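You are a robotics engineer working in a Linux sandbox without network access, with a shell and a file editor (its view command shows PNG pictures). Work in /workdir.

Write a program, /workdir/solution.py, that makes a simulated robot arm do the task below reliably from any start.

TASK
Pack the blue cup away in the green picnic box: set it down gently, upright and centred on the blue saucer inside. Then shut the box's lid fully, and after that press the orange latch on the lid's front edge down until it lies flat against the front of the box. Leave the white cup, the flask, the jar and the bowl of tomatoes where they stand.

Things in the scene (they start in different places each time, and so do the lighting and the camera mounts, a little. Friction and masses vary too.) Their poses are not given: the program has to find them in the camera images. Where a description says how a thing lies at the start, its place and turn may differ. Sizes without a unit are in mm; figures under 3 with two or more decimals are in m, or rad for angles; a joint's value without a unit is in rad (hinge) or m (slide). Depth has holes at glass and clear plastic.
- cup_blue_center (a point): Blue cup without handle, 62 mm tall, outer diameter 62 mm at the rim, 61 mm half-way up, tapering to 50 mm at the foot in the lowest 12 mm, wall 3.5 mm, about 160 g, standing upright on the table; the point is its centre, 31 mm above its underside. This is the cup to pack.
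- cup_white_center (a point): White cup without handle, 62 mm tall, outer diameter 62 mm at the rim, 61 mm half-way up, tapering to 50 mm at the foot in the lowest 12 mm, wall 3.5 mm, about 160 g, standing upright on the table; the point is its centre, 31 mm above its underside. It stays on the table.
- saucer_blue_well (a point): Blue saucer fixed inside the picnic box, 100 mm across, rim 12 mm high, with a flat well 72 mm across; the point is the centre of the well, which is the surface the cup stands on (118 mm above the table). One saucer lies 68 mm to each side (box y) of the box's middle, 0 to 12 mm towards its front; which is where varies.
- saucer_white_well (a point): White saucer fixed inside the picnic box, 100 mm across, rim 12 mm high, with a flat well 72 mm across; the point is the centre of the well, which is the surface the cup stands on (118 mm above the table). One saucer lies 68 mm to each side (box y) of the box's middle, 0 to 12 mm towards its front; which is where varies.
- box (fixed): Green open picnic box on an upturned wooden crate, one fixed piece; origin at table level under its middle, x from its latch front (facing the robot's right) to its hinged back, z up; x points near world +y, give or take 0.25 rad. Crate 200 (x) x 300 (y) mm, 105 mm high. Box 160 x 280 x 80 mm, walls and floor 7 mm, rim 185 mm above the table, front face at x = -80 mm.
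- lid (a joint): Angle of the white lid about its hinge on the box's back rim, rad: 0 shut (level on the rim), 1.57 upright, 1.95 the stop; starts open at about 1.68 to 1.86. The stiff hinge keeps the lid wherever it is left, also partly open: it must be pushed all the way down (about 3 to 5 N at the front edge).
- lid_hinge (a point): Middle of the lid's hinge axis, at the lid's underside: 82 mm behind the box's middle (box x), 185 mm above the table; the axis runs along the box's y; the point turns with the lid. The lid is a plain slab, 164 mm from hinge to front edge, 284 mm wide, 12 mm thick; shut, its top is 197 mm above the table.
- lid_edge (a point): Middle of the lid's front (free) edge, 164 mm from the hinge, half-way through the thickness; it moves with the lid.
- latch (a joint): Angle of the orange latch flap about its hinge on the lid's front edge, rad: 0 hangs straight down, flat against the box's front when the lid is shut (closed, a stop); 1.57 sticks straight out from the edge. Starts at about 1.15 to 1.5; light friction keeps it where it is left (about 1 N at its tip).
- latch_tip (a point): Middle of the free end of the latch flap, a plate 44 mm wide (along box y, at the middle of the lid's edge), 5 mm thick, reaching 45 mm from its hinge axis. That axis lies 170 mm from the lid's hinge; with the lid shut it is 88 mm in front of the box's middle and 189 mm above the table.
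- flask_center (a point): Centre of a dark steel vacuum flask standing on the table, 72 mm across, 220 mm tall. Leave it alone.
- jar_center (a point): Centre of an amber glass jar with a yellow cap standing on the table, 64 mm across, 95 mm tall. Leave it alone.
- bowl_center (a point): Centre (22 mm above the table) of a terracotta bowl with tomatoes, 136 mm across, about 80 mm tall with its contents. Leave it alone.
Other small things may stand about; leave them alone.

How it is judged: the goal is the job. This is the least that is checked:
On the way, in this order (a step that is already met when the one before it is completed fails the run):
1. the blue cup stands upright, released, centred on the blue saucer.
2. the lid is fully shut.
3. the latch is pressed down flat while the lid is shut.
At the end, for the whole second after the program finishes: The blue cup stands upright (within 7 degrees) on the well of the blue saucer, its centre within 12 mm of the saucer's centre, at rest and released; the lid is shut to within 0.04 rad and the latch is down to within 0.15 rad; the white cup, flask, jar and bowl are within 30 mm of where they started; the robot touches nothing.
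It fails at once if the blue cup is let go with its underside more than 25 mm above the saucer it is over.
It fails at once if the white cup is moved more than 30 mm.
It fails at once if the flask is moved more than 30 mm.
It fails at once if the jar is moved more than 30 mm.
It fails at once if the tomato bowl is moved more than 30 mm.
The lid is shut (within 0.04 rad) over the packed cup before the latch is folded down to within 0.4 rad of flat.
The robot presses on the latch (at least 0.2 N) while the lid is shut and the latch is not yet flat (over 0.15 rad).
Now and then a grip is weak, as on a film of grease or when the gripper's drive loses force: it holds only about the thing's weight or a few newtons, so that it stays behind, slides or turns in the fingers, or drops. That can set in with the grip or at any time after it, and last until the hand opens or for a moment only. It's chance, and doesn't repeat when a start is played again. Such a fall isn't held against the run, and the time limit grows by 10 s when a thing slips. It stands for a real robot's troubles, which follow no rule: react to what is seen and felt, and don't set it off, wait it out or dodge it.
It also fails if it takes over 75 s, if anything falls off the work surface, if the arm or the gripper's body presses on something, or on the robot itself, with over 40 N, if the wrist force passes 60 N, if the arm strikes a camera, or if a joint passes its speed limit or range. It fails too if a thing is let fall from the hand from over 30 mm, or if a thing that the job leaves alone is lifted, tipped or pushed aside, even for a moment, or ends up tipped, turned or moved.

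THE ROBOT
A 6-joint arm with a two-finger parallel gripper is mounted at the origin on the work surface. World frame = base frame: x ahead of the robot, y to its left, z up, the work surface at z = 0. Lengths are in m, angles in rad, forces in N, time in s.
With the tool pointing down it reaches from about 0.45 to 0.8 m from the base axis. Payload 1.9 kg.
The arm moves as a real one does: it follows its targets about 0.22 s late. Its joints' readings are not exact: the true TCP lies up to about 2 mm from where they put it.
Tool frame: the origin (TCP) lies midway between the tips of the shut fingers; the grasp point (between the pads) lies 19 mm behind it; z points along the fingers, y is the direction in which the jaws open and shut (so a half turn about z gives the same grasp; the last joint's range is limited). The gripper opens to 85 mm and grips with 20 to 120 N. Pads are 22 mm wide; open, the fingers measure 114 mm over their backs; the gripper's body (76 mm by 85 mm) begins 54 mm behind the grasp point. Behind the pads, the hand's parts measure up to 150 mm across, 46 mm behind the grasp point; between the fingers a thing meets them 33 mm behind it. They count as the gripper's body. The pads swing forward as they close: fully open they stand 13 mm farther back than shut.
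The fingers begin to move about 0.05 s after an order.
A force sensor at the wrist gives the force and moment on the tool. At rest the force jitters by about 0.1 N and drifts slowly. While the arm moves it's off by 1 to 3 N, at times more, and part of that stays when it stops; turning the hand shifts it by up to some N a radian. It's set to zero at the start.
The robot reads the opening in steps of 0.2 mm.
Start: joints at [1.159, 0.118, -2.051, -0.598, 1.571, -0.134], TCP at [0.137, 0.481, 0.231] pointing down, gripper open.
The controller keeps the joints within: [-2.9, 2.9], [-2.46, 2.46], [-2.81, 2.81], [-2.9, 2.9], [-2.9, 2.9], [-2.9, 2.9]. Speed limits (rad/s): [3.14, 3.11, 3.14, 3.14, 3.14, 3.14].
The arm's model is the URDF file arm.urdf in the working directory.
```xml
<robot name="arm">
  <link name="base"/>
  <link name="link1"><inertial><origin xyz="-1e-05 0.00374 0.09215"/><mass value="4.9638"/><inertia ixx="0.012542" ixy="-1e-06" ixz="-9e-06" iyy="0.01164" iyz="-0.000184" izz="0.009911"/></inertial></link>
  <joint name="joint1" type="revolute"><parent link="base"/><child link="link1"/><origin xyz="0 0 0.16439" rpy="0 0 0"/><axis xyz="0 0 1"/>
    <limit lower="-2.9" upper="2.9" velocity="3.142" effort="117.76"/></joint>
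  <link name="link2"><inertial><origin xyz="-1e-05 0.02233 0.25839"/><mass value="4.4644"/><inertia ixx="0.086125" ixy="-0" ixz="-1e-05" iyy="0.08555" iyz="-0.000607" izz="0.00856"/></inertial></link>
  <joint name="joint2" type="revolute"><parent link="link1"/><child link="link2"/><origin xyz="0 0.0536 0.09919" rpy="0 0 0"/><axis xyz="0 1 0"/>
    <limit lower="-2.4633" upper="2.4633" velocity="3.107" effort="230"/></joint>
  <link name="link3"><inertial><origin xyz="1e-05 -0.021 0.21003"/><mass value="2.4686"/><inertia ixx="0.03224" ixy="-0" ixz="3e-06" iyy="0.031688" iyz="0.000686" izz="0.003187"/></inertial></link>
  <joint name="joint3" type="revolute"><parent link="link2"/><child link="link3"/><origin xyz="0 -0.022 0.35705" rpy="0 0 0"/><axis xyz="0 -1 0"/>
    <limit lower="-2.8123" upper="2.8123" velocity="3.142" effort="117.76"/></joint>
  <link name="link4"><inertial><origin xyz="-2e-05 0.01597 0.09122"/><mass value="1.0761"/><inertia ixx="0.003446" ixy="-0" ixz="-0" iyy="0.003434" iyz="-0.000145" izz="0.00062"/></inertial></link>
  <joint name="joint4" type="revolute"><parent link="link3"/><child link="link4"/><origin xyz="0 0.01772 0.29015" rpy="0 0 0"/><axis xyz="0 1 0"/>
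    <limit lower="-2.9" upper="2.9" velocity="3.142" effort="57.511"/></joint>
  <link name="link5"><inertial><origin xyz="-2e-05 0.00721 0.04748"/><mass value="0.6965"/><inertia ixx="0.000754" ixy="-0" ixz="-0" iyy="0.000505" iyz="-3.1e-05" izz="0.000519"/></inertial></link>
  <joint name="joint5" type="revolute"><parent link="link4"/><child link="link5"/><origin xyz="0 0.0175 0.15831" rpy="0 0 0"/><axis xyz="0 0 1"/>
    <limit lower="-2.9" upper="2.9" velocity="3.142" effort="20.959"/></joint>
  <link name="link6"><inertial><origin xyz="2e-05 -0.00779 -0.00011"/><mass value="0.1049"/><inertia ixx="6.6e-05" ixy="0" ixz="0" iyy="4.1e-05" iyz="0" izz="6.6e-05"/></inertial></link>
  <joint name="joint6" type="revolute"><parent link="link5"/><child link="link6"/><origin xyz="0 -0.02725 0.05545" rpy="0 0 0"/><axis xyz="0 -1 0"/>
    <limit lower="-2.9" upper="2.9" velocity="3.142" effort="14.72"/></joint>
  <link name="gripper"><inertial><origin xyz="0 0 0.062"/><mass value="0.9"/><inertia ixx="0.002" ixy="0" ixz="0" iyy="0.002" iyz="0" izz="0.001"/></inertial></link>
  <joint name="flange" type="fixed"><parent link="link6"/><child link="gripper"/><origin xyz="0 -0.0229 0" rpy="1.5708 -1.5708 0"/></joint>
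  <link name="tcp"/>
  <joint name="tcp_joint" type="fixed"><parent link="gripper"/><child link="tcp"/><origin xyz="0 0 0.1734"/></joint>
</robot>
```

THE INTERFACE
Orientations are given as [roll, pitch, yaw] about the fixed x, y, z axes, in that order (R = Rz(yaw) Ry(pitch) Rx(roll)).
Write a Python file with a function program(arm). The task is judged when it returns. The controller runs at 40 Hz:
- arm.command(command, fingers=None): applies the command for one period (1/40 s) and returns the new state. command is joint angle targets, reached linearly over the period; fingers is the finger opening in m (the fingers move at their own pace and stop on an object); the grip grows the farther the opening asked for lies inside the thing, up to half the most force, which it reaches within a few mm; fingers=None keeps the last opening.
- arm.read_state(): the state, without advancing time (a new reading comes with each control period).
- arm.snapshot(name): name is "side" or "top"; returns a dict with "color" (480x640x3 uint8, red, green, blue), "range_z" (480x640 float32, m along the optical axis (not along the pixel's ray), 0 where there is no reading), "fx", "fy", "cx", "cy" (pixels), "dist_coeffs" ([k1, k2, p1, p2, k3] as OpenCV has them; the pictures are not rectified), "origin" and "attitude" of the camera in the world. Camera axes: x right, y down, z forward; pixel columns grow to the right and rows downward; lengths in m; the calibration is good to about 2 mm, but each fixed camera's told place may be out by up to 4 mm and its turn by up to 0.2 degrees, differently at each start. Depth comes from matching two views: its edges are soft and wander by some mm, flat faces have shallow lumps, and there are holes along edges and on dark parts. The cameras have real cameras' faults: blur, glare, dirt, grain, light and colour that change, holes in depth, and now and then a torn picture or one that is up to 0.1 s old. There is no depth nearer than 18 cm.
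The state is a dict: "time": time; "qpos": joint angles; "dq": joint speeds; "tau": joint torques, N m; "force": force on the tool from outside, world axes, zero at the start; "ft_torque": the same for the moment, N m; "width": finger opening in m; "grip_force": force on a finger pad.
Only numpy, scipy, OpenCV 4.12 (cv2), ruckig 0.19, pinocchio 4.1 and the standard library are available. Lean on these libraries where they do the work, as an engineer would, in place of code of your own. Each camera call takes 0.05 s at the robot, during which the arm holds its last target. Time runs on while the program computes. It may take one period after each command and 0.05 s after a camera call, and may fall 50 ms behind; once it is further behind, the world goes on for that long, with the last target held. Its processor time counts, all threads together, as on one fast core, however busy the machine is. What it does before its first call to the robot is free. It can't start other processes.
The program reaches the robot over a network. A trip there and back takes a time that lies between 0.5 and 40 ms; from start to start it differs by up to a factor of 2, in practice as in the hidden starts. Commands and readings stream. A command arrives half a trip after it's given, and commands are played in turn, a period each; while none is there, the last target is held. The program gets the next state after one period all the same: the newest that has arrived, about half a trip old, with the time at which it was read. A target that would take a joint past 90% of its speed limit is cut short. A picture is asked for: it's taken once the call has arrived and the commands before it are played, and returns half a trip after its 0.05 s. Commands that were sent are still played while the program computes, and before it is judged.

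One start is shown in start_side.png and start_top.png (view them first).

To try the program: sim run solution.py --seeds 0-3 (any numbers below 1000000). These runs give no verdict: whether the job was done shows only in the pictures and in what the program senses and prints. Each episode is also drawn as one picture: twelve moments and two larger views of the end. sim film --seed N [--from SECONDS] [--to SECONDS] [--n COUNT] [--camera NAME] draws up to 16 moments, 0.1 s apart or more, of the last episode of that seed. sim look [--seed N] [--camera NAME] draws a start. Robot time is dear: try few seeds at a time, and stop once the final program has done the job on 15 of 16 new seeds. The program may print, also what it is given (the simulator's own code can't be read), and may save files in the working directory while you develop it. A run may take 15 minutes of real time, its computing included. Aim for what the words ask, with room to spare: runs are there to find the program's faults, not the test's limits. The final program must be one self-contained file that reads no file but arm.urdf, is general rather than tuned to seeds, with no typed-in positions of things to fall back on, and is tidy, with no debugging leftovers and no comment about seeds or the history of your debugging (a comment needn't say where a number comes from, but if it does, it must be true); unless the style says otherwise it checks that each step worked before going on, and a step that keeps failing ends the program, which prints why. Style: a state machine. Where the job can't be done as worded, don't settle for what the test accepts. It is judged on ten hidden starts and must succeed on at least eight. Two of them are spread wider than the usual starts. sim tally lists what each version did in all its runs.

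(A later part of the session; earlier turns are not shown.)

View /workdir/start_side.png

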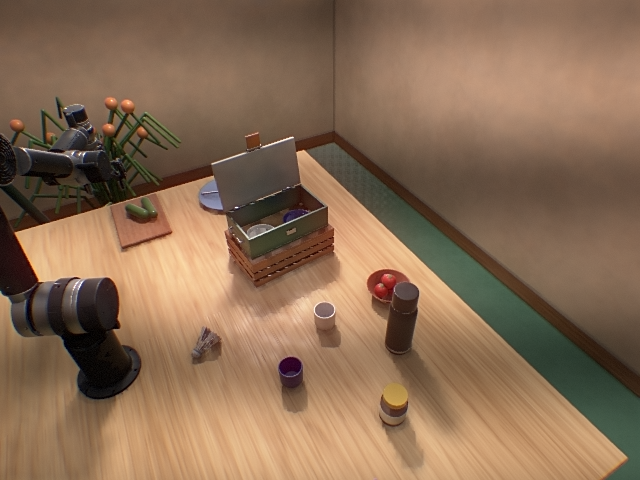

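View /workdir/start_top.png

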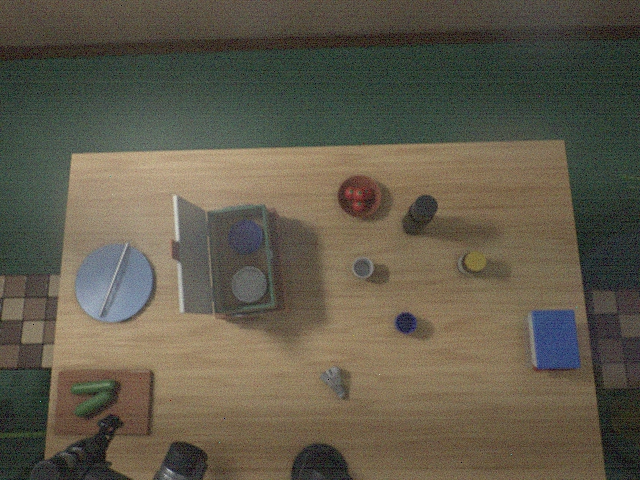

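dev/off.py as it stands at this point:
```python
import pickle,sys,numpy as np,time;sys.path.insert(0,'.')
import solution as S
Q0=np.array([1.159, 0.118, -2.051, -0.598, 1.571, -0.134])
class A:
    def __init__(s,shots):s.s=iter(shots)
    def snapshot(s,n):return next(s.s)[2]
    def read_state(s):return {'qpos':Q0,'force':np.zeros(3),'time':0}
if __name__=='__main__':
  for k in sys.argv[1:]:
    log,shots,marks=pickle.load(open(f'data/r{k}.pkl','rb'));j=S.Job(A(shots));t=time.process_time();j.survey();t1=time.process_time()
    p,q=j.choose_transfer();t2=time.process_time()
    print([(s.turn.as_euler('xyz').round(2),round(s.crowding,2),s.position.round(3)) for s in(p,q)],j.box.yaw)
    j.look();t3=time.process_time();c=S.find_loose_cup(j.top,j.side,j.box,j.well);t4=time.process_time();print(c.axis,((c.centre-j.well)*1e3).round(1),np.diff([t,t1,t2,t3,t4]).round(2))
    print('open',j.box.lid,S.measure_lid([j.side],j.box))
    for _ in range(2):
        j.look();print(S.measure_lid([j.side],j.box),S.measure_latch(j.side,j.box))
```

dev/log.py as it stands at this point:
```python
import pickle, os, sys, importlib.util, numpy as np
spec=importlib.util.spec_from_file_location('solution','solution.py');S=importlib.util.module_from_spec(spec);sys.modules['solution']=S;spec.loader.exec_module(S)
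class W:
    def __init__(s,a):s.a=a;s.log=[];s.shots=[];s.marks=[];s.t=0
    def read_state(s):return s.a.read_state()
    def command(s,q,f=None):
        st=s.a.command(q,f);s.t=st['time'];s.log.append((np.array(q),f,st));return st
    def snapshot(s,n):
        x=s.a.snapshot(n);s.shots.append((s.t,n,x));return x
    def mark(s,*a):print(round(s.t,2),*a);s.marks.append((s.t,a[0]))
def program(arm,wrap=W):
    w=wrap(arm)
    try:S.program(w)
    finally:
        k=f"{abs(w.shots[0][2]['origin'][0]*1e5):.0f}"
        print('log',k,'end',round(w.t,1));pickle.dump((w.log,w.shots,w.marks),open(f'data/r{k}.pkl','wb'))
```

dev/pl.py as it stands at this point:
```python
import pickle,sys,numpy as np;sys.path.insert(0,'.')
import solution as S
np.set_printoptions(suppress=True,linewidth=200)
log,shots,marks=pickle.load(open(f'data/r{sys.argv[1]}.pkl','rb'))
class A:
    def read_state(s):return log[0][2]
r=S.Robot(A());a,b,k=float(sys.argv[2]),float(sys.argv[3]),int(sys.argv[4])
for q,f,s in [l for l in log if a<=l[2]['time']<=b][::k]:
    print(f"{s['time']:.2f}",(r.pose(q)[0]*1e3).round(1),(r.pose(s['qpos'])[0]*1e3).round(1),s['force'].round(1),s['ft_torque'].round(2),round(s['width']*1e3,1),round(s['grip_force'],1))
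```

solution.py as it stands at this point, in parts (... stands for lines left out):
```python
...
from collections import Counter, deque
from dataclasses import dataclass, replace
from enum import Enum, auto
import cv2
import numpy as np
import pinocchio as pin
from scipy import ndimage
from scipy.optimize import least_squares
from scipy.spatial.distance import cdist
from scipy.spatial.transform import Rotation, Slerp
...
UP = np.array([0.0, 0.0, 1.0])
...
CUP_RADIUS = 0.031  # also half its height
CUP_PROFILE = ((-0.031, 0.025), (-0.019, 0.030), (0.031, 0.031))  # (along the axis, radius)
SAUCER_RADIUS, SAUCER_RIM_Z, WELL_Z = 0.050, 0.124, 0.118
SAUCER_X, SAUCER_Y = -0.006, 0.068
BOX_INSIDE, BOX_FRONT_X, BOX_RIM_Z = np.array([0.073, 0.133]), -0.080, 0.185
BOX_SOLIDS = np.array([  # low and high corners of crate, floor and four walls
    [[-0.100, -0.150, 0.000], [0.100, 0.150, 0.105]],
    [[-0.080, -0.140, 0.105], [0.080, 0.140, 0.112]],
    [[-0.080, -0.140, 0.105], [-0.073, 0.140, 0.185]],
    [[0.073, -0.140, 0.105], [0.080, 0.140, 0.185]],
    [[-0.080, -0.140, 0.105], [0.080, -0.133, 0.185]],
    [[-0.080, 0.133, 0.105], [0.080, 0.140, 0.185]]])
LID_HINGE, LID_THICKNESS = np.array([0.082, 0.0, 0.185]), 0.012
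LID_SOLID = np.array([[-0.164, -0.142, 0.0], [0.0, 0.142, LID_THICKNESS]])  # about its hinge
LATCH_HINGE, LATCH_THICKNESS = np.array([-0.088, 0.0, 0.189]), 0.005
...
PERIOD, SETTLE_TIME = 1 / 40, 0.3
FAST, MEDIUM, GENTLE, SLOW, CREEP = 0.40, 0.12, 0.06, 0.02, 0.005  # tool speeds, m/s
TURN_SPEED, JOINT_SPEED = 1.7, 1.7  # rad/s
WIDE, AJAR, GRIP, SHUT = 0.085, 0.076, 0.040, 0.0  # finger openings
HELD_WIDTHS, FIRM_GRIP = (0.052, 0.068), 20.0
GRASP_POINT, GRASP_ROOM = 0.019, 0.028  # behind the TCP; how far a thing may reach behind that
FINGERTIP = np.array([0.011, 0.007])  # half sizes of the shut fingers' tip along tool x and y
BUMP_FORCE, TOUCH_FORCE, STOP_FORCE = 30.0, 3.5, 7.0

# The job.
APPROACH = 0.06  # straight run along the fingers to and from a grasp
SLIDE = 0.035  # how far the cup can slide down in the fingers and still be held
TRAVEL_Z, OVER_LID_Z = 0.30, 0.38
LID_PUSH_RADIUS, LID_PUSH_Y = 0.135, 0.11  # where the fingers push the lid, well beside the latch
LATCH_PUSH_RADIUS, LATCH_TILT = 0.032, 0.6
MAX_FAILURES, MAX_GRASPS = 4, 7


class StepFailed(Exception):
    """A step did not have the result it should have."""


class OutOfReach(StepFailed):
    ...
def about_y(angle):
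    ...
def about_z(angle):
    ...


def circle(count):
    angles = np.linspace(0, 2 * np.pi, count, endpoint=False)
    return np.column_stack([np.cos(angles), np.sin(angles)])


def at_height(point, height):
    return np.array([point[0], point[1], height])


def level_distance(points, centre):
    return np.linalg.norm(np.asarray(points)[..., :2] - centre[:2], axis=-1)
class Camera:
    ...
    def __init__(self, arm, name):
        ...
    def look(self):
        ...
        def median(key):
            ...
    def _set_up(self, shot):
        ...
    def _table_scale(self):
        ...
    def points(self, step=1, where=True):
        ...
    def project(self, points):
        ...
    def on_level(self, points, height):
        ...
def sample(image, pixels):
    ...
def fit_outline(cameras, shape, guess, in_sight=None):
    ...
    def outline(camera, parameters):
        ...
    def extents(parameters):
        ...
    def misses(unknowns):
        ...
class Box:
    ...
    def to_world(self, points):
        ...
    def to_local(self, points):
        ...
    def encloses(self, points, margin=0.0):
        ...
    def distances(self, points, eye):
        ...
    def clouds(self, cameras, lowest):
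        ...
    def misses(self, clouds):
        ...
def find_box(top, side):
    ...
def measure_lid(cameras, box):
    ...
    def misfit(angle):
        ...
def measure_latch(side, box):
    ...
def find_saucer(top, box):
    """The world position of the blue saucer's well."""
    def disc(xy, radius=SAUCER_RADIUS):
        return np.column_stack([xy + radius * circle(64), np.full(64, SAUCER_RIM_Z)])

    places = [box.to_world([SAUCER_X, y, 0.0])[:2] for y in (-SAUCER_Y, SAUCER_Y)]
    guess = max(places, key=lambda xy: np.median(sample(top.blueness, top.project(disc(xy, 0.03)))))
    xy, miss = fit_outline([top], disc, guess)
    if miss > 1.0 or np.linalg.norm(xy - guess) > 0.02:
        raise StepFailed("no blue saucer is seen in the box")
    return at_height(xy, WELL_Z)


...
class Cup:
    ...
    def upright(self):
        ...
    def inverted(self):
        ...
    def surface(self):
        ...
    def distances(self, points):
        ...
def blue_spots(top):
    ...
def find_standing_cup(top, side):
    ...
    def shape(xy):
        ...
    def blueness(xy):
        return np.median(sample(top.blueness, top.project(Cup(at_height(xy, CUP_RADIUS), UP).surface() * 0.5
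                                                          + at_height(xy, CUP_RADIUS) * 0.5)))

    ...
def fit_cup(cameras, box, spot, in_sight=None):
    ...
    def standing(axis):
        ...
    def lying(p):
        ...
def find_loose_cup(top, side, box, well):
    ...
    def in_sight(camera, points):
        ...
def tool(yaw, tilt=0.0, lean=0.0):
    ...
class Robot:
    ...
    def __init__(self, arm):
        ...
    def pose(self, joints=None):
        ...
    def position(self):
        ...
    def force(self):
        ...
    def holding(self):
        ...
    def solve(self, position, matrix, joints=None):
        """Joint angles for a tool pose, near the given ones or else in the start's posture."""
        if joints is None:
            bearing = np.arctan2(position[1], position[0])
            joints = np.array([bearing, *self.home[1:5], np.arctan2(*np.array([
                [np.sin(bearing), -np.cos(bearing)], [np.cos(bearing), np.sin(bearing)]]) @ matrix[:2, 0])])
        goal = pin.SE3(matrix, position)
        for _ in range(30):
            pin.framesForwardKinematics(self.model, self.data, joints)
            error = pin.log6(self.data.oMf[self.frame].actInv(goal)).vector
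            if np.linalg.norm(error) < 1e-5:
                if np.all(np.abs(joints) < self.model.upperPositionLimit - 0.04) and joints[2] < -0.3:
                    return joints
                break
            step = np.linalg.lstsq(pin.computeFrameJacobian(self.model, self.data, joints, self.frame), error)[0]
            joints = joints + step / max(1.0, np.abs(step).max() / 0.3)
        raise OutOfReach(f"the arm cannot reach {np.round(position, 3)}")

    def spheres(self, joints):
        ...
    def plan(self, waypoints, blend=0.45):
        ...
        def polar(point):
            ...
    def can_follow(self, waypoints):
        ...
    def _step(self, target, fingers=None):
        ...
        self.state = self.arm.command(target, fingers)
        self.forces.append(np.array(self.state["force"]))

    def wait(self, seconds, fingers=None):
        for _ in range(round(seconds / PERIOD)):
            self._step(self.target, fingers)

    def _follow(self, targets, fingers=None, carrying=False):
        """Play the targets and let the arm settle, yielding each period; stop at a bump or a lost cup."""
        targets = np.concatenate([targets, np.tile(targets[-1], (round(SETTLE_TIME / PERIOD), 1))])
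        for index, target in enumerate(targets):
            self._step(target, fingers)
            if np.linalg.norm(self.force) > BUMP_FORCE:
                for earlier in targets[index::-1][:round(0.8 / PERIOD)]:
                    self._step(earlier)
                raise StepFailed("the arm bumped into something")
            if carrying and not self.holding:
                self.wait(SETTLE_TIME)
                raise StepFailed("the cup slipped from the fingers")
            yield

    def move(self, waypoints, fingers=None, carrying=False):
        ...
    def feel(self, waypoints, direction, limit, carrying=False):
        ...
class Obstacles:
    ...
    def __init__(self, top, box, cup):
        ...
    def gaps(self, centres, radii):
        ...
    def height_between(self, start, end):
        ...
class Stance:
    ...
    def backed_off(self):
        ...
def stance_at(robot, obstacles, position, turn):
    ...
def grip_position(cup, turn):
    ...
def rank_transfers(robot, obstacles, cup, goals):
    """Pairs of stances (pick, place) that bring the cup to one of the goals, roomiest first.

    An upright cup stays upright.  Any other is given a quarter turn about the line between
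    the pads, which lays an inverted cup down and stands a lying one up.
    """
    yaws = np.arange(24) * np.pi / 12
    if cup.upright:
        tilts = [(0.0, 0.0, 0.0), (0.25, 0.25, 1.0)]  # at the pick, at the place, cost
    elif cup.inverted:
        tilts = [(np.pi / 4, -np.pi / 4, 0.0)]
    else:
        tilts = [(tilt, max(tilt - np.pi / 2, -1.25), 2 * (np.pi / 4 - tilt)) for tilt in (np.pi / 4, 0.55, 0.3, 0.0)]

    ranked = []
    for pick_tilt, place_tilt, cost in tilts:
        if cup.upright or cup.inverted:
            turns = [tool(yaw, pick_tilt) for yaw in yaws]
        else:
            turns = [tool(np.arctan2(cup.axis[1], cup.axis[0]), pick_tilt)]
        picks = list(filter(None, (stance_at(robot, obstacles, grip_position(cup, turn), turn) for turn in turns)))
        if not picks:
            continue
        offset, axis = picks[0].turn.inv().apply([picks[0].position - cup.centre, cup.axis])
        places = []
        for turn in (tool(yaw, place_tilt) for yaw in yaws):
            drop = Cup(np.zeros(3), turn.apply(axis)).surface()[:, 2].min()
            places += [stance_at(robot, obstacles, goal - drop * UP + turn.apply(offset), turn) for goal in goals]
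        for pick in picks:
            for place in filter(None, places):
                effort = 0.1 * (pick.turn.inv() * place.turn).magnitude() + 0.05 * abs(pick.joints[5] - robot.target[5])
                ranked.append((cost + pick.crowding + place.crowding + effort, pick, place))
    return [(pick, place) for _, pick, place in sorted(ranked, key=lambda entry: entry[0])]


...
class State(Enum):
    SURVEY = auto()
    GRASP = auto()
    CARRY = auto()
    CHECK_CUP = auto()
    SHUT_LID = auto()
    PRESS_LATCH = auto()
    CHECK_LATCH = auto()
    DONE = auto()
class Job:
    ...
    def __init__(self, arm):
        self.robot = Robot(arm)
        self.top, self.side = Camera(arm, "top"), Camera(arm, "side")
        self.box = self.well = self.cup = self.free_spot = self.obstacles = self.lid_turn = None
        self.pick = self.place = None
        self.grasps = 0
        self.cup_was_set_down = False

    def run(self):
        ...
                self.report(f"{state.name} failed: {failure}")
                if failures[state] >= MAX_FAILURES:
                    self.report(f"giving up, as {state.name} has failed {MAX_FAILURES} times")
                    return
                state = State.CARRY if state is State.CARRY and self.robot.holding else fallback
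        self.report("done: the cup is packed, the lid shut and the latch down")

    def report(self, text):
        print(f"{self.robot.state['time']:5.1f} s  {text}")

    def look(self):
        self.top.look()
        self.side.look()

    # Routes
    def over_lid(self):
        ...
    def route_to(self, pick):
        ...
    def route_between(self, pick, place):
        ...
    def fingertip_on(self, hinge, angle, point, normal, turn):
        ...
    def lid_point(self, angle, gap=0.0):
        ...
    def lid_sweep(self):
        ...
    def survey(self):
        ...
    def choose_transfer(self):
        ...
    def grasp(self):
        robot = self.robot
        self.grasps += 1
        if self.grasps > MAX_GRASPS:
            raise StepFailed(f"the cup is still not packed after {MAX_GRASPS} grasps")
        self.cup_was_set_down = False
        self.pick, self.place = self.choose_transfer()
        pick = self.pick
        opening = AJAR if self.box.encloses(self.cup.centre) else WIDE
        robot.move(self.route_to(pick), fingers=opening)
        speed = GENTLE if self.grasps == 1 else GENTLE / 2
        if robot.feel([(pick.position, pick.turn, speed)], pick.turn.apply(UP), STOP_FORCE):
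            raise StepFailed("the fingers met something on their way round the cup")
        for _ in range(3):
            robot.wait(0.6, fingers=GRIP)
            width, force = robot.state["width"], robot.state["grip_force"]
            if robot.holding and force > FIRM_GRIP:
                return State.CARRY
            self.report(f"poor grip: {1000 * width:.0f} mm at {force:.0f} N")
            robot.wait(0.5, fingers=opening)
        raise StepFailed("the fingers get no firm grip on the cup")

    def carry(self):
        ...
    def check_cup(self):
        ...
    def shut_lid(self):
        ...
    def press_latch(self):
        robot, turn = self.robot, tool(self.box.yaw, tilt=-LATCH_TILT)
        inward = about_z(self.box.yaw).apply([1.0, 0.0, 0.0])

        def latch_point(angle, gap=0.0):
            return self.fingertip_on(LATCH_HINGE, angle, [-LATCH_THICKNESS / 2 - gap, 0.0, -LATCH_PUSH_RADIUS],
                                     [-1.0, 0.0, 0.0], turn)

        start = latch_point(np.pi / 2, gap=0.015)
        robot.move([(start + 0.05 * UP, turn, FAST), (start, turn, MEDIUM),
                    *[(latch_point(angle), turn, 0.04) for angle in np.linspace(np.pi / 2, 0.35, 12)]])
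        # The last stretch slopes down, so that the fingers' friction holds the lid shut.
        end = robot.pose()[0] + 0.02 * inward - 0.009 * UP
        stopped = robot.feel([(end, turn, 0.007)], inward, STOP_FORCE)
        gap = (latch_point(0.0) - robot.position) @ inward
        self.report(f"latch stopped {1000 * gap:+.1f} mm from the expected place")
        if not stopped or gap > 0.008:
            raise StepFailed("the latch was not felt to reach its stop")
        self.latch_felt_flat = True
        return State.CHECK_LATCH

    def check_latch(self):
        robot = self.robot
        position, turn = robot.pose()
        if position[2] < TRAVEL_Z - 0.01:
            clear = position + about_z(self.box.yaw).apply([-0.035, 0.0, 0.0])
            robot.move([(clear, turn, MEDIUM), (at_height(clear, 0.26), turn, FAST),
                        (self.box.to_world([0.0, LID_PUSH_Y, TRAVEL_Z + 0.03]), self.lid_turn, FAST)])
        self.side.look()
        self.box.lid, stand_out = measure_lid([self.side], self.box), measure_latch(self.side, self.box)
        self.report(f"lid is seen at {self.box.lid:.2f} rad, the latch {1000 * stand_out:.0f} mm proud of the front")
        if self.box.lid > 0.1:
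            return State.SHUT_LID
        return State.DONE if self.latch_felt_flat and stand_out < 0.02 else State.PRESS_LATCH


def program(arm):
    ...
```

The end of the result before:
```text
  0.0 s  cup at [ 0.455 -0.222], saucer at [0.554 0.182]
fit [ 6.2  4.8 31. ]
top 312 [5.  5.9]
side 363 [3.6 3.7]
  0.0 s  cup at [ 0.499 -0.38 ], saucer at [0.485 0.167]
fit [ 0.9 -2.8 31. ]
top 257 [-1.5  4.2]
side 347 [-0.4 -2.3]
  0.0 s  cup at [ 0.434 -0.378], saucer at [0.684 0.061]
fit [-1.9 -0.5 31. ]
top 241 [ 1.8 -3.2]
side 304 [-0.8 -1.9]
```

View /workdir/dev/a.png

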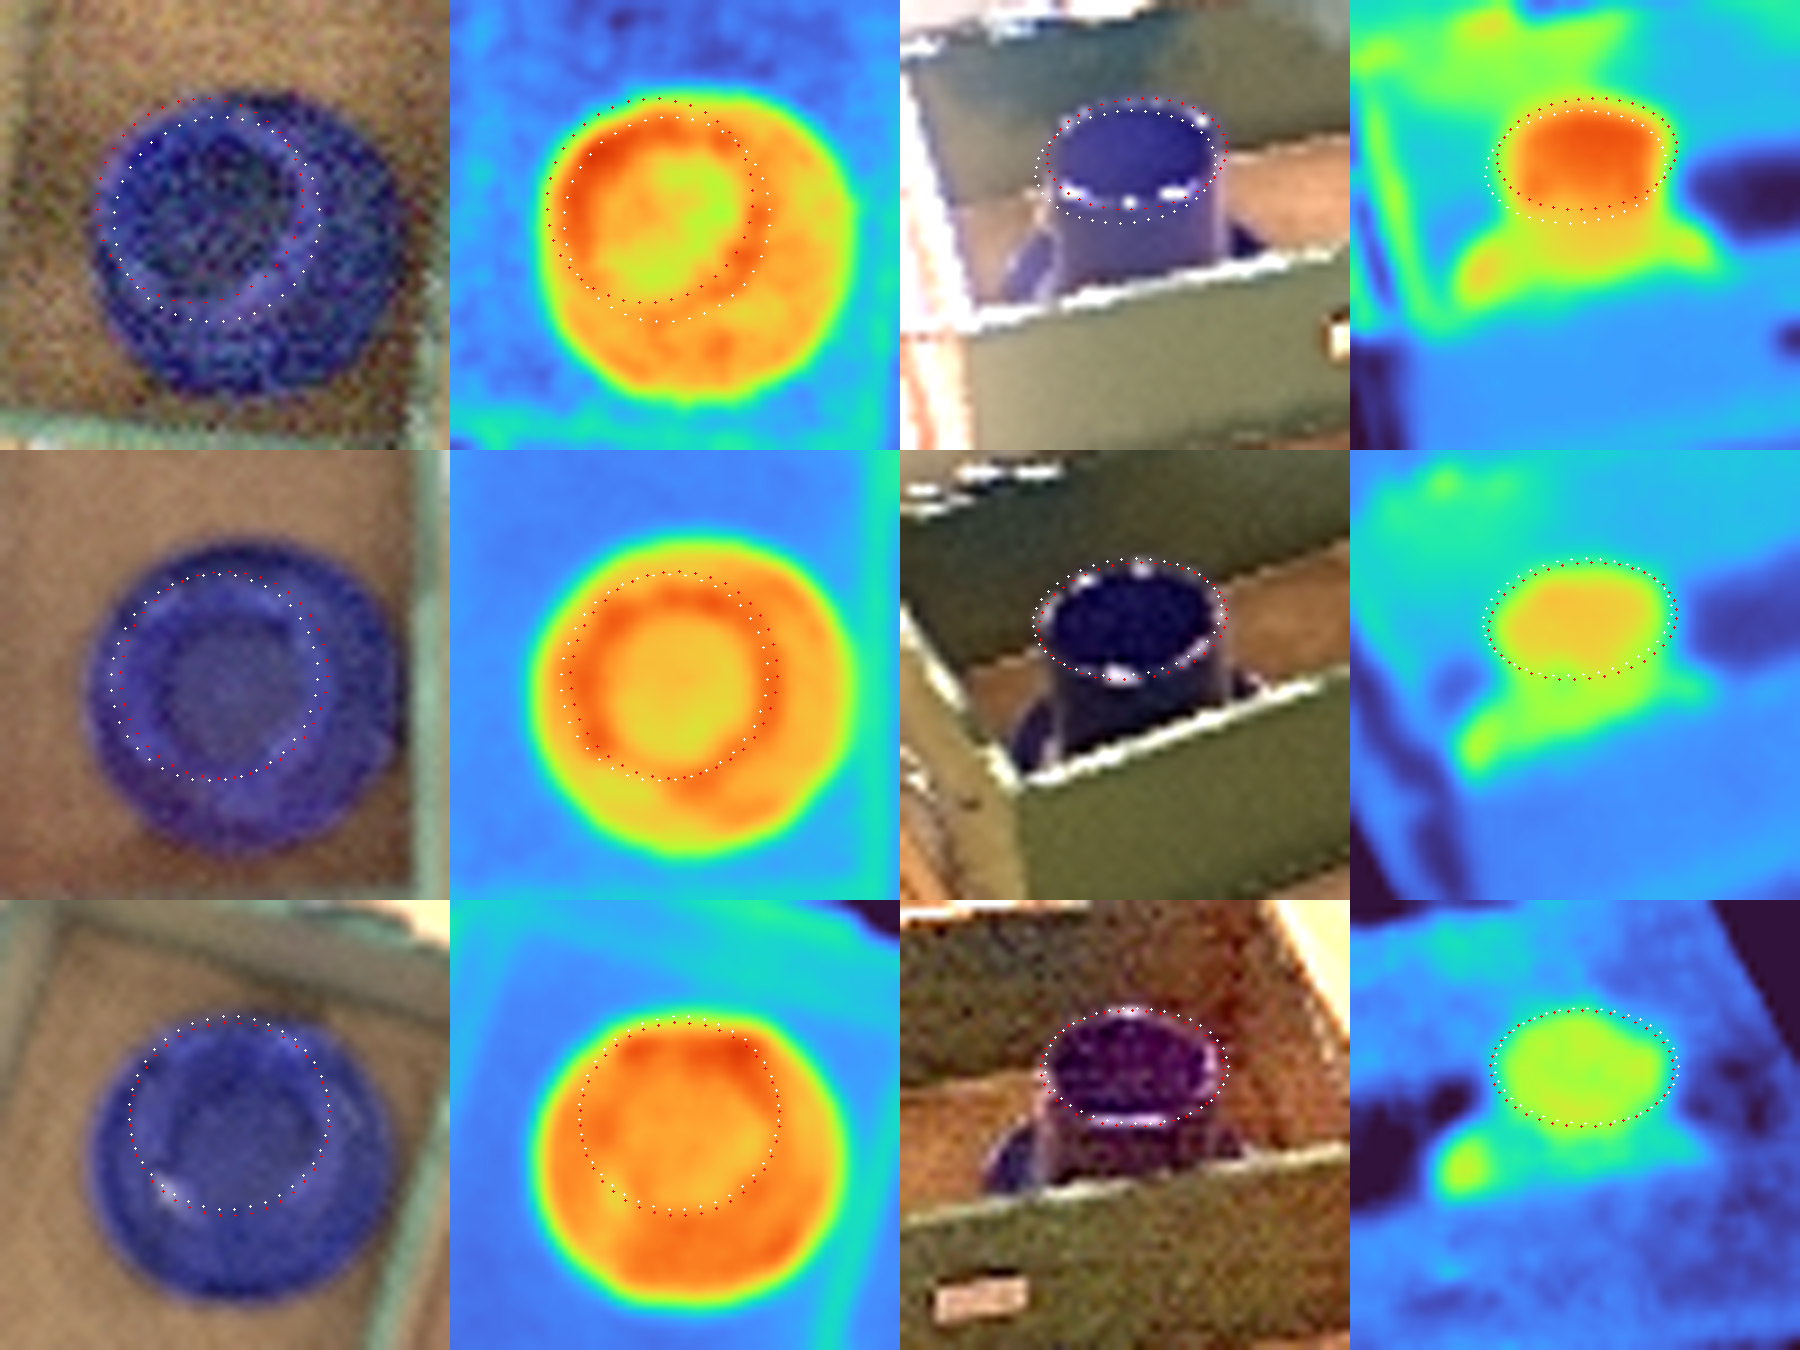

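```bash
cd /workdir; cat > dev/cl.py <<'E'
import sys;sys.path.insert(0,'dev')
from off import *
for k in sys.argv[1:]:
    log,shots,marks=pickle.load(open(f'data/r{k}.pkl','rb'));r=S.Robot(A(shots));print(k)
    i=next(i for i,l in enumerate(log) if l[1] is not None and l[1]<.08 and l[1]>0)
    y=r.pose(log[i][0])[1].apply([0,1,0]);x=r.pose(log[i][0])[1].apply([1,0,0]);f0=log[i][2]['force'];t0=log[i][2]['ft_torque']
    for q,f,s in log[i:i+14]:print('  ',round(s['width']*1e3,1),round(s['grip_force'],2),round((s['force']-f0)@y,2),round((s['ft_torque']-t0)@x,3))
    print(y)
E
python3 dev/cl.py 35729 37056 34826
```

```text
35729
   85.3 0.0 0.0 0.0
   85.3 0.0 -0.01 0.012
   84.1 0.0 0.31 0.003
   80.9 0.0 0.18 0.003
   77.7 0.0 0.15 -0.012
   74.3 0.0 0.18 -0.006
   71.0 1.85 6.05 -0.923
   67.4 0.97 1.19 -0.293
   63.9 0.48 1.3 -0.21
   60.4 0.85 1.13 -0.107
   59.5 64.46 -1.28 0.123
   59.5 64.21 0.3 -0.162
   59.5 64.2 -0.02 -0.079
   59.5 64.21 0.04 -0.064
[-8.33129355e-01 -5.53078184e-01 -7.33513310e-10]
37056
   85.3 0.0 0.0 0.0
   85.3 0.0 -0.27 -0.011
   83.0 0.0 -0.08 -0.012
   79.8 0.0 -0.03 -0.009
   76.6 0.0 -0.1 -0.023
   73.3 0.0 -0.07 -0.011
   69.7 0.0 -0.28 -0.015
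   66.2 0.0 -0.06 -0.015
   62.7 0.44 -0.85 0.119
   60.4 65.07 0.96 -0.101
   60.4 63.52 -0.15 -0.077
   60.4 63.56 0.04 -0.115
   60.4 63.52 -0.24 -0.088
   60.4 63.52 0.04 -0.104
[-6.76734993e-01 -7.36226697e-01 -5.90639093e-11]
34826
   85.3 0.0 0.0 0.0
   85.3 0.0 0.05 -0.012
   83.0 0.0 -0.04 -0.019
   79.8 0.0 0.11 -0.01
   76.6 0.0 0.26 -0.004
   73.3 0.0 0.2 -0.019
   69.7 0.0 0.21 -0.022
   66.2 0.22 -0.54 0.069
   62.7 5.92 1.04 -0.286
   61.4 62.62 0.11 -0.138
   61.2 63.55 0.29 -0.122
   61.2 63.54 0.15 -0.12
   61.2 63.55 0.23 -0.114
   61.2 63.55 0.21 -0.104
[-8.38388550e-01 -5.45073058e-01 -2.72748379e-10]
```

```bash
cd /workdir; python3 - <<'E'
s=open('solution.py').read()
def rep(a,b):
    global s
    assert s.count(a)==1,a
    s=s.replace(a,b)
rep('''        return np.median(sample(top.blueness, top.project(Cup(at_height(xy, CUP_RADIUS), UP).surface() * 0.5
                                                          + at_height(xy, CUP_RADIUS) * 0.5)))
''','''        return np.median(sample(top.blueness, top.project(disc(xy, CUP_RADIUS / 2, CUP_RADIUS))))
''')
rep('''def at_height(point''','''def disc(xy, radius, height):
    return np.column_stack([xy + radius * circle(64), np.full(64, height)])


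def at_height(point''')
rep('''    def disc(xy, radius=SAUCER_RADIUS):
        return np.column_stack([xy + radius * circle(64), np.full(64, SAUCER_RIM_Z)])

''','')
rep("top.project(disc(xy, 0.03))","top.project(disc(xy, 0.03, WELL_Z))")
rep("fit_outline([top], disc, guess)","fit_outline([top], lambda xy: disc(xy, SAUCER_RADIUS, SAUCER_RIM_Z), guess)")
rep('''            joints = np.array([bearing, *self.home[1:5], np.arctan2(*np.array([
                [np.sin(bearing), -np.cos(bearing)], [np.cos(bearing), np.sin(bearing)]]) @ matrix[:2, 0])])
''','''            twist = (bearing - np.arctan2(matrix[1, 0], matrix[0, 0]) + np.pi) % (2 * np.pi) - np.pi
            joints = np.array([bearing, *self.home[1:5], twist])
''')
rep('''                if np.all(np.abs(joints) < self.model.upperPositionLimit - 0.04) and joints[2] < -0.3:
''','''                elbow_up = joints[2] < -0.3
                if elbow_up and np.all(np.abs(joints) < self.model.upperPositionLimit - 0.04):
''')
rep('''    def _follow(self''','''    def grip(self):
        """Close the fingers slowly; return how far they had to shove the thing to bring it between them."""
        jaws, rest = self.pose()[1].apply([0.0, 1.0, 0.0]), self.force
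        shoving = []  # (opening, force along the jaws) while only one finger touches
        for opening in np.concatenate([np.arange(self.state["width"], 0.05, -0.0013), np.full(10, GRIP)]):
            self._step(self.target, opening)
            if 0.15 < self.state["grip_force"] < 3.0:
                shoving.append((self.state["width"], (self.forces[-1] - rest) @ jaws))
        if not shoving:
            return np.zeros(3)
        widths, forces = np.transpose(shoving)
        return -np.sign(np.median(forces)) * (widths[0] - self.state["width"]) / 2 * jaws

    def _follow(self''')
rep('''            robot.wait(0.6, fingers=GRIP)
''','''            shove = shove + robot.grip()
''')
rep('''        for _ in range(3):
            shove''','''        shove = np.zeros(3)
        for _ in range(3):
            shove''')
rep('''force > FIRM_GRIP:
''','''force > FIRM_GRIP:
                # The shove shows the cameras' error along the jaws, which the saucer's position shares.
                if self.cup.upright and np.linalg.norm(shove) < 0.01:
                    self.place.position = self.place.position - at_height(shove, 0.0)
''')
rep("effort = 0.1 * (pick","effort = 0.3 * (pick")
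rep('''        self.grasps += 1
        if self.grasps > MAX_GRASPS:
            raise StepFailed(f"the cup is still not packed after {MAX_GRASPS} grasps")
''','')
rep("GENTLE if self.grasps == 1 else","GENTLE if self.visits[State.GRASP] == 1 else")
rep("MAX_FAILURES, MAX_GRASPS = 4, 7\n","")
a=s.index("        self.grasps = 0");b=s.index("    def report(")
s=s[:a]+'''        self.cup_felt_seated = self.latch_felt_flat = False
        self.visits = Counter()

    def run(self):
        # state: (its step, the state to go to when that fails, how often it may be tried)
        steps = {State.SURVEY: (self.survey, State.SURVEY, 4),
                 State.GRASP: (self.grasp, State.CHECK_CUP, 6),
                 State.CARRY: (self.carry, State.CHECK_CUP, 6),
                 State.CHECK_CUP: (self.check_cup, State.CHECK_CUP, 8),
                 State.SHUT_LID: (self.shut_lid, State.SHUT_LID, 3),
                 State.PRESS_LATCH: (self.press_latch, State.CHECK_LATCH, 3),
                 State.CHECK_LATCH: (self.check_latch, State.CHECK_LATCH, 5)}
        state = State.SURVEY
        while state is not State.DONE:
            step, fallback, tries = steps[state]
            self.visits[state] += 1
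            if self.visits[state] > tries:
                self.report(f"giving up after {tries} tries of {state.name}; the last finding: {self.finding}")
                return
            try:
                state = step()
            except StepFailed as failure:
                self.report(f"{state.name} failed: {failure}")
                state = State.CARRY if state is State.CARRY and self.robot.holding else fallback
        self.report("done: the cup is packed, the lid shut and the latch down")

'''+s[b:]
rep('''    def report(self, text):
''','''    def report(self, text):
        self.finding = text
''')
rep("        self.visits = Counter()\n",'        self.visits, self.finding = Counter(), ""\n')
s=s.replace("cup_was_set_down","cup_felt_seated")
rep("stand_out < 0.02 ","stand_out < 0.022 ")
rep('''        inward = about_z''','''        self.latch_felt_flat = False
        inward = about_z''')
open('solution.py','w').write(s)
E
sim run dev/log.py --seeds 2-7
```

```text
seed 2: ran (31.33 s, 0.5 s of it while the program computed)
  peaks (forces smoothed over 0.04 s; joint_speed as a share of its limit): {'wrist_N': 16.3, 'joint_speed': 0.49}
  printed:
      0.0 s  cup at [ 0.455 -0.222], saucer at [0.554 0.182]
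     13.7 s  cup let go +0.3 mm from the expected height
     16.2 s  cup is upright, 1.9 mm from the saucer's centre
     23.4 s  lid stopped +0.4 mm from the expected height and is seen at 0.01 rad
     28.1 s  latch stopped +2.5 mm from the expected place
     29.9 s  lid is seen at 0.01 rad, the latch 11 mm proud of the front
     29.9 s  done: the cup is packed, the lid shut and the latch down
    log 35729 end 29.9
seed 3: ran (35.16 s, 0.46 s of it while the program computed)
  peaks (forces smoothed over 0.04 s; joint_speed as a share of its limit): {'wrist_N': 18.55, 'joint_speed': 0.54}
  printed:
      0.0 s  cup at [ 0.499 -0.38 ], saucer at [0.485 0.167]
      7.5 s  poor grip: 60 mm at 15 N
     15.6 s  cup let go +0.0 mm from the expected height
     19.0 s  cup is upright, 4.2 mm from the saucer's centre
     26.3 s  lid stopped +0.3 mm from the expected height and is seen at -0.02 rad
     31.9 s  latch stopped -3.4 mm from the expected place
     33.7 s  lid is seen at -0.02 rad, the latch 14 mm proud of the front
     33.7 s  done: the cup is packed, the lid shut and the latch down
    log 37056 end 33.7
seed 4: ran (33.54 s, 0.53 s of it while the program computed)
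  peaks (forces smoothed over 0.04 s; joint_speed as a share of its limit): {'wrist_N': 15.84, 'joint_speed': 0.52}
  printed:
      0.0 s  cup at [ 0.434 -0.379], saucer at [0.684 0.061]
     14.3 s  cup let go +0.6 mm from the expected height
     17.7 s  cup is upright, 1.5 mm from the saucer's centre
     25.0 s  lid stopped +0.3 mm from the expected height and is seen at 0.01 rad
     30.2 s  latch stopped -1.1 mm from the expected place
     32.0 s  lid is seen at 0.01 rad, the latch 15 mm proud of the front
     32.0 s  done: the cup is packed, the lid shut and the latch down
    log 34826 end 32.0
seed 5: ran (33.7 s, 0.47 s of it while the program computed)
  peaks (forces smoothed over 0.04 s; joint_speed as a share of its limit): {'wrist_N': 17.4, 'joint_speed': 0.53}
  printed:
      0.0 s  cup at [ 0.387 -0.393], saucer at [0.47  0.252]
     14.7 s  cup let go +0.2 mm from the expected height
     18.2 s  cup is upright, 2.5 mm from the saucer's centre
     25.5 s  lid stopped +0.3 mm from the expected height and is seen at 0.03 rad
     30.4 s  latch stopped +0.7 mm from the expected place
     32.2 s  lid is seen at 0.03 rad, the latch 12 mm proud of the front
     32.2 s  done: the cup is packed, the lid shut and the latch down
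    log 35653 end 32.2
seed 6: ran (33.82 s, 0.46 s of it while the program computed)
  peaks (forces smoothed over 0.04 s; joint_speed as a share of its limit): {'wrist_N': 16.74, 'joint_speed': 0.54}
  printed:
      0.0 s  cup at [ 0.558 -0.373], saucer at [0.559 0.047]
     14.4 s  cup let go -0.2 mm from the expected height
     17.8 s  cup is upright, 2.4 mm from the saucer's centre
     25.1 s  lid stopped +0.4 mm from the expected height and is seen at 0.01 rad
     30.6 s  latch stopped -1.7 mm from the expected place
     32.4 s  lid is seen at 0.00 rad, the latch 12 mm proud of the front
     32.4 s  done: the cup is packed, the lid shut and the latch down
    log 38458 end 32.4
seed 7: ran (32.8 s, 0.45 s of it while the program computed)
  peaks (forces smoothed over 0.04 s; joint_speed as a share of its limit): {'wrist_N': 17.79, 'joint_speed': 0.51}
  printed:
      0.0 s  cup at [ 0.524 -0.207], saucer at [0.608 0.264]
     13.7 s  cup let go +0.4 mm from the expected height
     17.1 s  cup is upright, 1.9 mm from the saucer's centre
     24.3 s  lid stopped +0.3 mm from the expected height and is seen at 0.00 rad
     29.5 s  latch stopped -1.1 mm from the expected place
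     31.3 s  lid is seen at 0.00 rad, the latch 9 mm proud of the front
     31.3 s  done: the cup is packed, the lid shut and the latch down
    log 34492 end 31.3
seed 2 drawn, picture: /workdir/pics/film_19_2.png
seed 3 drawn, picture: /workdir/pics/film_19_3.png
seed 4 drawn, picture: /workdir/pics/film_19_4.png
seed 5 drawn, picture: /workdir/pics/film_19_5.png
seed 6 drawn, picture: /workdir/pics/film_19_6.png
seed 7 drawn, picture: /workdir/pics/film_19_7.png
6 run
```

View /workdir/pics/film_19_6.png

```bash
cd /workdir; python3 dev/pl.py 37056 6.9 9.5 2; cat > dev/fs.py <<'E'
import sys;sys.path.insert(0,'dev')
from off import *
for k in sys.argv[1:]:
    log,shots,marks=pickle.load(open(f'data/r{k}.pkl','rb'))
    t=np.array([l[2]['time'] for l in log]);F=np.array([np.linalg.norm(l[2]['force']) for l in log])
    from scipy import ndimage
    lab,n=ndimage.label(F>5);print(k,[(round(float(t[lab==i][0]),1),round(float(t[lab==i][-1]),1),round(float(F[lab==i].max()),1)) for i in range(1,n+1)])
E
python3 dev/fs.py 35729 37056 34826 35653 38458 34492
```

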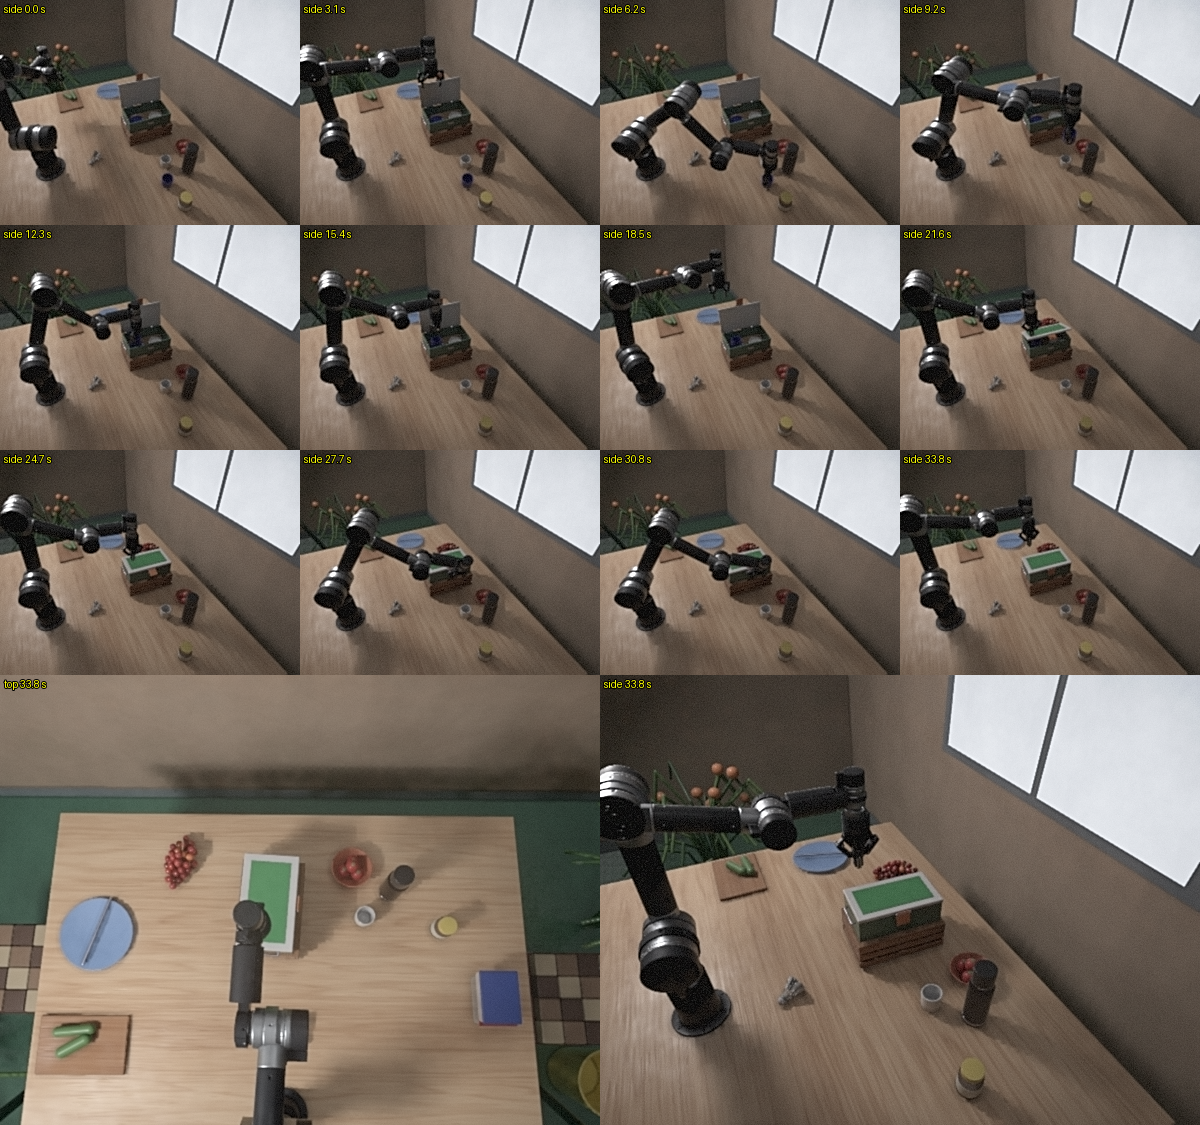

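```text
6.90 [ 499.4 -380.2   22. ] [ 499.1 -379.9   21.8] [-0.1 -0.3 -0.2] [ 0.   -0.    0.01] 72.2 0.0
6.95 [ 499.4 -380.2   22. ] [ 499.1 -379.9   21.7] [-0.3 -0.1 -0.2] [-0.01  0.01 -0.01] 69.6 0.0
7.00 [ 499.4 -380.2   22. ] [ 499.1 -379.9   21.7] [-0.  -0.3 -0. ] [-0.    0.   -0.02] 67.1 0.0
7.05 [ 499.4 -380.2   22. ] [ 499.1 -379.9   21.7] [0.7 0.3 1. ] [ 0.09 -0.13  0.  ] 64.4 0.4
7.10 [ 499.4 -380.2   22. ] [ 499.1 -380.    21.8] [-2.   0.8  5. ] [0.15 0.31 0.01] 61.9 8.0
7.15 [ 499.4 -380.2   22. ] [ 499.5 -380.3   22.2] [-2.1  1.8  8.6] [ 0.43  0.35 -0.  ] 60.7 62.6
7.20 [ 499.4 -380.2   22. ] [ 499.5 -380.3   22.2] [-1.3  0.8  5.3] [ 0.25  0.19 -0.  ] 60.7 63.3
7.25 [ 499.4 -380.2   22. ] [ 499.5 -380.3   22.3] [-1.1  0.7  5.2] [ 0.26  0.2  -0.02] 60.7 63.3
7.30 [ 499.4 -380.2   22. ] [ 499.5 -380.3   22.2] [-1.2  0.8  5.3] [ 0.25  0.2  -0.  ] 60.7 63.3
7.35 [ 499.4 -380.2   22. ] [ 499.4 -380.3   22.1] [-0.5 -0.4 -0.4] [-0.04  0.09 -0.01] 59.5 54.1
7.40 [ 499.4 -380.2   22. ] [ 499.4 -380.3   22.1] [-0.1 -0.2 -2. ] [ 0.    0.01 -0.01] 59.8 24.2
7.45 [ 499.4 -380.2   22. ] [ 499.5 -380.3   22.1] [ 0.2 -0.   0.3] [ 0.01 -0.02  0.  ] 60.0 15.9
7.50 [ 499.4 -380.2   22. ] [ 499.5 -380.2   22.1] [ 0.3 -0.1  0.2] [ 0.01 -0.05 -0.01] 60.0 15.1
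7.55 [ 499.4 -380.2   22. ] [ 499.5 -380.3   22.1] [ 0.2 -0.1  0.1] [ 0.02 -0.04 -0.  ] 60.0 15.0
7.60 [ 499.4 -380.2   22. ] [ 499.4 -380.2   22. ] [-0.2 -0.4  0.1] [-0.01  0.02  0.01] 65.8 0.0
7.65 [ 499.4 -380.2   22. ] [ 499.5 -380.2   22.1] [-0.1 -0.4 -0. ] [-0.01  0.01  0.  ] 72.7 0.0
7.70 [ 499.4 -380.2   22. ] [ 499.4 -380.2   22. ] [-0.2 -0.4 -0.1] [-0.   -0.   -0.01] 79.5 0.0
7.75 [ 499.4 -380.2   22. ] [ 499.4 -380.2   22. ] [-0.1 -0.3 -0. ] [-0.01  0.01 -0.  ] 84.6 0.0
7.80 [ 499.4 -380.2   22. ] [ 499.5 -380.2   22.1] [-0.2 -0.5 -0.3] [-0.01  0.02 -0.01] 85.0 0.0
7.85 [ 499.4 -380.2   22. ] [ 499.5 -380.3   22.2] [-0.1 -0.4 -0.1] [-0.01  0.   -0.01] 85.0 0.0
7.90 [ 499.4 -380.2   22. ] [ 499.6 -380.4   22.2] [-0.3 -0.3 -0. ] [-0.01  0.    0.  ] 85.0 0.0
7.95 [ 499.4 -380.2   22. ] [ 499.7 -380.5   22.3] [-0.3 -0.3 -0.2] [-0.   -0.   -0.01] 85.0 0.0
8.00 [ 499.4 -380.2   22. ] [ 499.7 -380.5   22.3] [-0.1 -0.3 -0.1] [-0.01 -0.01  0.  ] 85.0 0.0
8.05 [ 499.4 -380.2   22. ] [ 499.7 -380.5   22.3] [-0.1 -0.4 -0. ] [-0.    0.01  0.  ] 85.0 0.0
8.10 [ 499.4 -380.2   22. ] [ 499.6 -380.4   22.2] [-0.  -0.3 -0.4] [ 0.    0.   -0.01] 83.9 0.0
8.15 [ 499.4 -380.2   22. ] [ 499.5 -380.4   22.1] [-0.1 -0.4 -0.3] [0.   0.01 0.  ] 81.4 0.0
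8.20 [ 499.4 -380.2   22. ] [ 499.5 -380.3   22.1] [-0.1 -0.3 -0.3] [-0.01  0.01  0.  ] 78.8 0.0
8.25 [ 499.4 -380.2   22. ] [ 499.5 -380.3   22.1] [-0.1 -0.3 -0.4] [-0.02  0.01 -0.01] 76.1 0.0
8.30 [ 499.4 -380.2   22. ] [ 499.5 -380.3   22.1] [-0.2 -0.3 -0.2] [-0.02  0.01  0.  ] 73.6 0.0
8.35 [ 499.4 -380.2   22. ] [ 499.5 -380.3   22. ] [-0.  -0.4 -0.4] [-0.    0.01  0.  ] 71.0 0.0
8.40 [ 499.4 -380.2   22. ] [ 499.5 -380.3   22. ] [-0.1 -0.4 -0.2] [-0.02  0.01 -0.01] 68.3 0.0
8.45 [ 499.4 -380.2   22. ] [ 499.5 -380.3   22. ] [-0.2 -0.3 -0.4] [-0.    0.01 -0.01] 65.7 0.0
8.50 [ 499.4 -380.2   22. ] [ 499.5 -380.2   22. ] [-0.3 -0.4 -0.4] [-0.    0.01 -0.  ] 63.2 0.0
8.55 [ 499.4 -380.2   22. ] [ 499.4 -380.3   22. ] [-0.2 -0.5 -0.4] [-0.01  0.   -0.  ] 60.5 0.0
8.60 [ 499.4 -380.2   22. ] [ 499.6 -380.5   22.2] [-2.8  1.7  9.6] [0.4  0.48 0.01] 59.5 64.0
8.65 [ 499.4 -380.2   22. ] [ 499.7 -380.5   22.3] [-0.6  0.2  1.4] [0.13 0.07 0.01] 59.5 63.9
8.70 [ 499.4 -380.2   22. ] [ 499.7 -380.5   22.3] [-0.7  0.2  1.3] [0.13 0.09 0.  ] 59.5 63.9
8.75 [ 499.4 -380.2   22. ] [ 499.7 -380.5   22.3] [-0.5  0.2  1.4] [0.13 0.08 0.02] 59.5 63.9
8.80 [ 499.4 -380.2   22. ] [ 499.7 -380.5   22.3] [-0.6  0.3  1.4] [ 0.14  0.08 -0.  ] 59.5 63.9
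8.85 [ 499.4 -380.2   22. ] [ 499.7 -380.5   22.3] [-0.6  0.1  1.4] [0.12 0.07 0.01] 59.5 63.9
8.90 [ 499.4 -380.2   22. ] [ 499.7 -380.5   22.3] [-0.7  0.3  1.3] [0.12 0.08 0.01] 59.5 63.9
8.95 [ 499.4 -380.2   22. ] [ 499.7 -380.6   22.3] [-0.9  0.2  1.5] [0.14 0.08 0.01] 59.5 63.9
9.00 [ 499.4 -380.2   22. ] [ 499.7 -380.5   22.3] [-0.5  0.2  1.3] [ 0.14  0.08 -0.01] 59.5 63.9
9.05 [ 499.5 -380.2   22.2] [ 499.7 -380.5   22.3] [-0.8  0.4  1.3] [ 0.14  0.09 -0.  ] 59.5 63.9
9.10 [ 499.5 -380.3   22.9] [ 499.7 -380.5   22.3] [-0.6  0.3  1.4] [0.13 0.08 0.  ] 59.5 63.9
9.15 [ 499.5 -380.3   24.7] [ 499.7 -380.5   22.2] [-0.7  0.1  1.4] [0.12 0.08 0.01] 59.5 63.9
9.20 [ 499.5 -380.3   27.9] [ 499.7 -380.5   22.2] [ 0.5 -0.9  3.5] [-0.04 -0.13  0.01] 59.5 63.9
9.25 [ 499.6 -380.4   33.4] [ 499.7 -380.5   22.3] [ 1.4 -1.6  5.7] [-0.18 -0.3  -0.01] 59.5 64.1
9.30 [ 499.7 -380.5   41.8] [ 499.2 -380.1   22.3] [ 0.1 -0.6 -1.2] [-0.08 -0.07 -0.01] 59.5 64.5
9.35 [ 499.9 -380.7   53.6] [ 498.6 -379.5   23.4] [-0.6 -0.1 -3.3] [ 0.01  0.02 -0.  ] 59.5 64.7
9.40 [ 500.2 -380.9   68.5] [ 498.5 -379.4   27.1] [-0.4 -0.4 -3.2] [-0.02  0.   -0.01] 59.5 64.7
9.45 [ 500.3 -381.1   86.1] [ 498.5 -379.4   33.6] [-0.4 -0.9 -2.6] [-0.02 -0.02  0.01] 59.5 64.7
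9.50 [ 500.4 -381.2  105.2] [ 498.4 -379.2   42.3] [ 0.4 -1.1 -2.5] [-0.02 -0.01  0.  ] 59.5 64.7
35729 [(7.0, 7.1, 10.2), (7.7, 7.8, 6.1), (13.1, 13.4, 7.2), (22.0, 22.6, 16.3), (27.6, 28.4, 17.3)]
37056 [(7.1, 7.3, 9.8), (8.6, 8.6, 10.1), (9.2, 9.2, 6.0), (14.9, 15.2, 6.5), (24.8, 25.5, 18.5), (31.4, 32.3, 15.8)]
34826 [(7.4, 8.1, 9.5), (13.7, 14.0, 6.1), (23.6, 24.2, 16.2), (29.8, 30.6, 14.4)]
35653 [(7.4, 7.4, 7.4), (8.1, 8.1, 6.6), (14.0, 14.3, 6.3), (19.8, 19.8, 6.9), (24.1, 24.7, 17.7), (30.0, 30.8, 16.7)]
38458 [(7.4, 7.4, 9.4), (13.7, 14.1, 7.7), (23.7, 24.3, 17.2), (30.0, 30.9, 15.6)]
34492 [(6.9, 7.0, 7.5), (7.6, 7.6, 6.7), (13.1, 13.4, 6.3), (18.6, 18.6, 6.5), (22.9, 23.6, 18.2), (29.1, 29.9, 15.1)]
```

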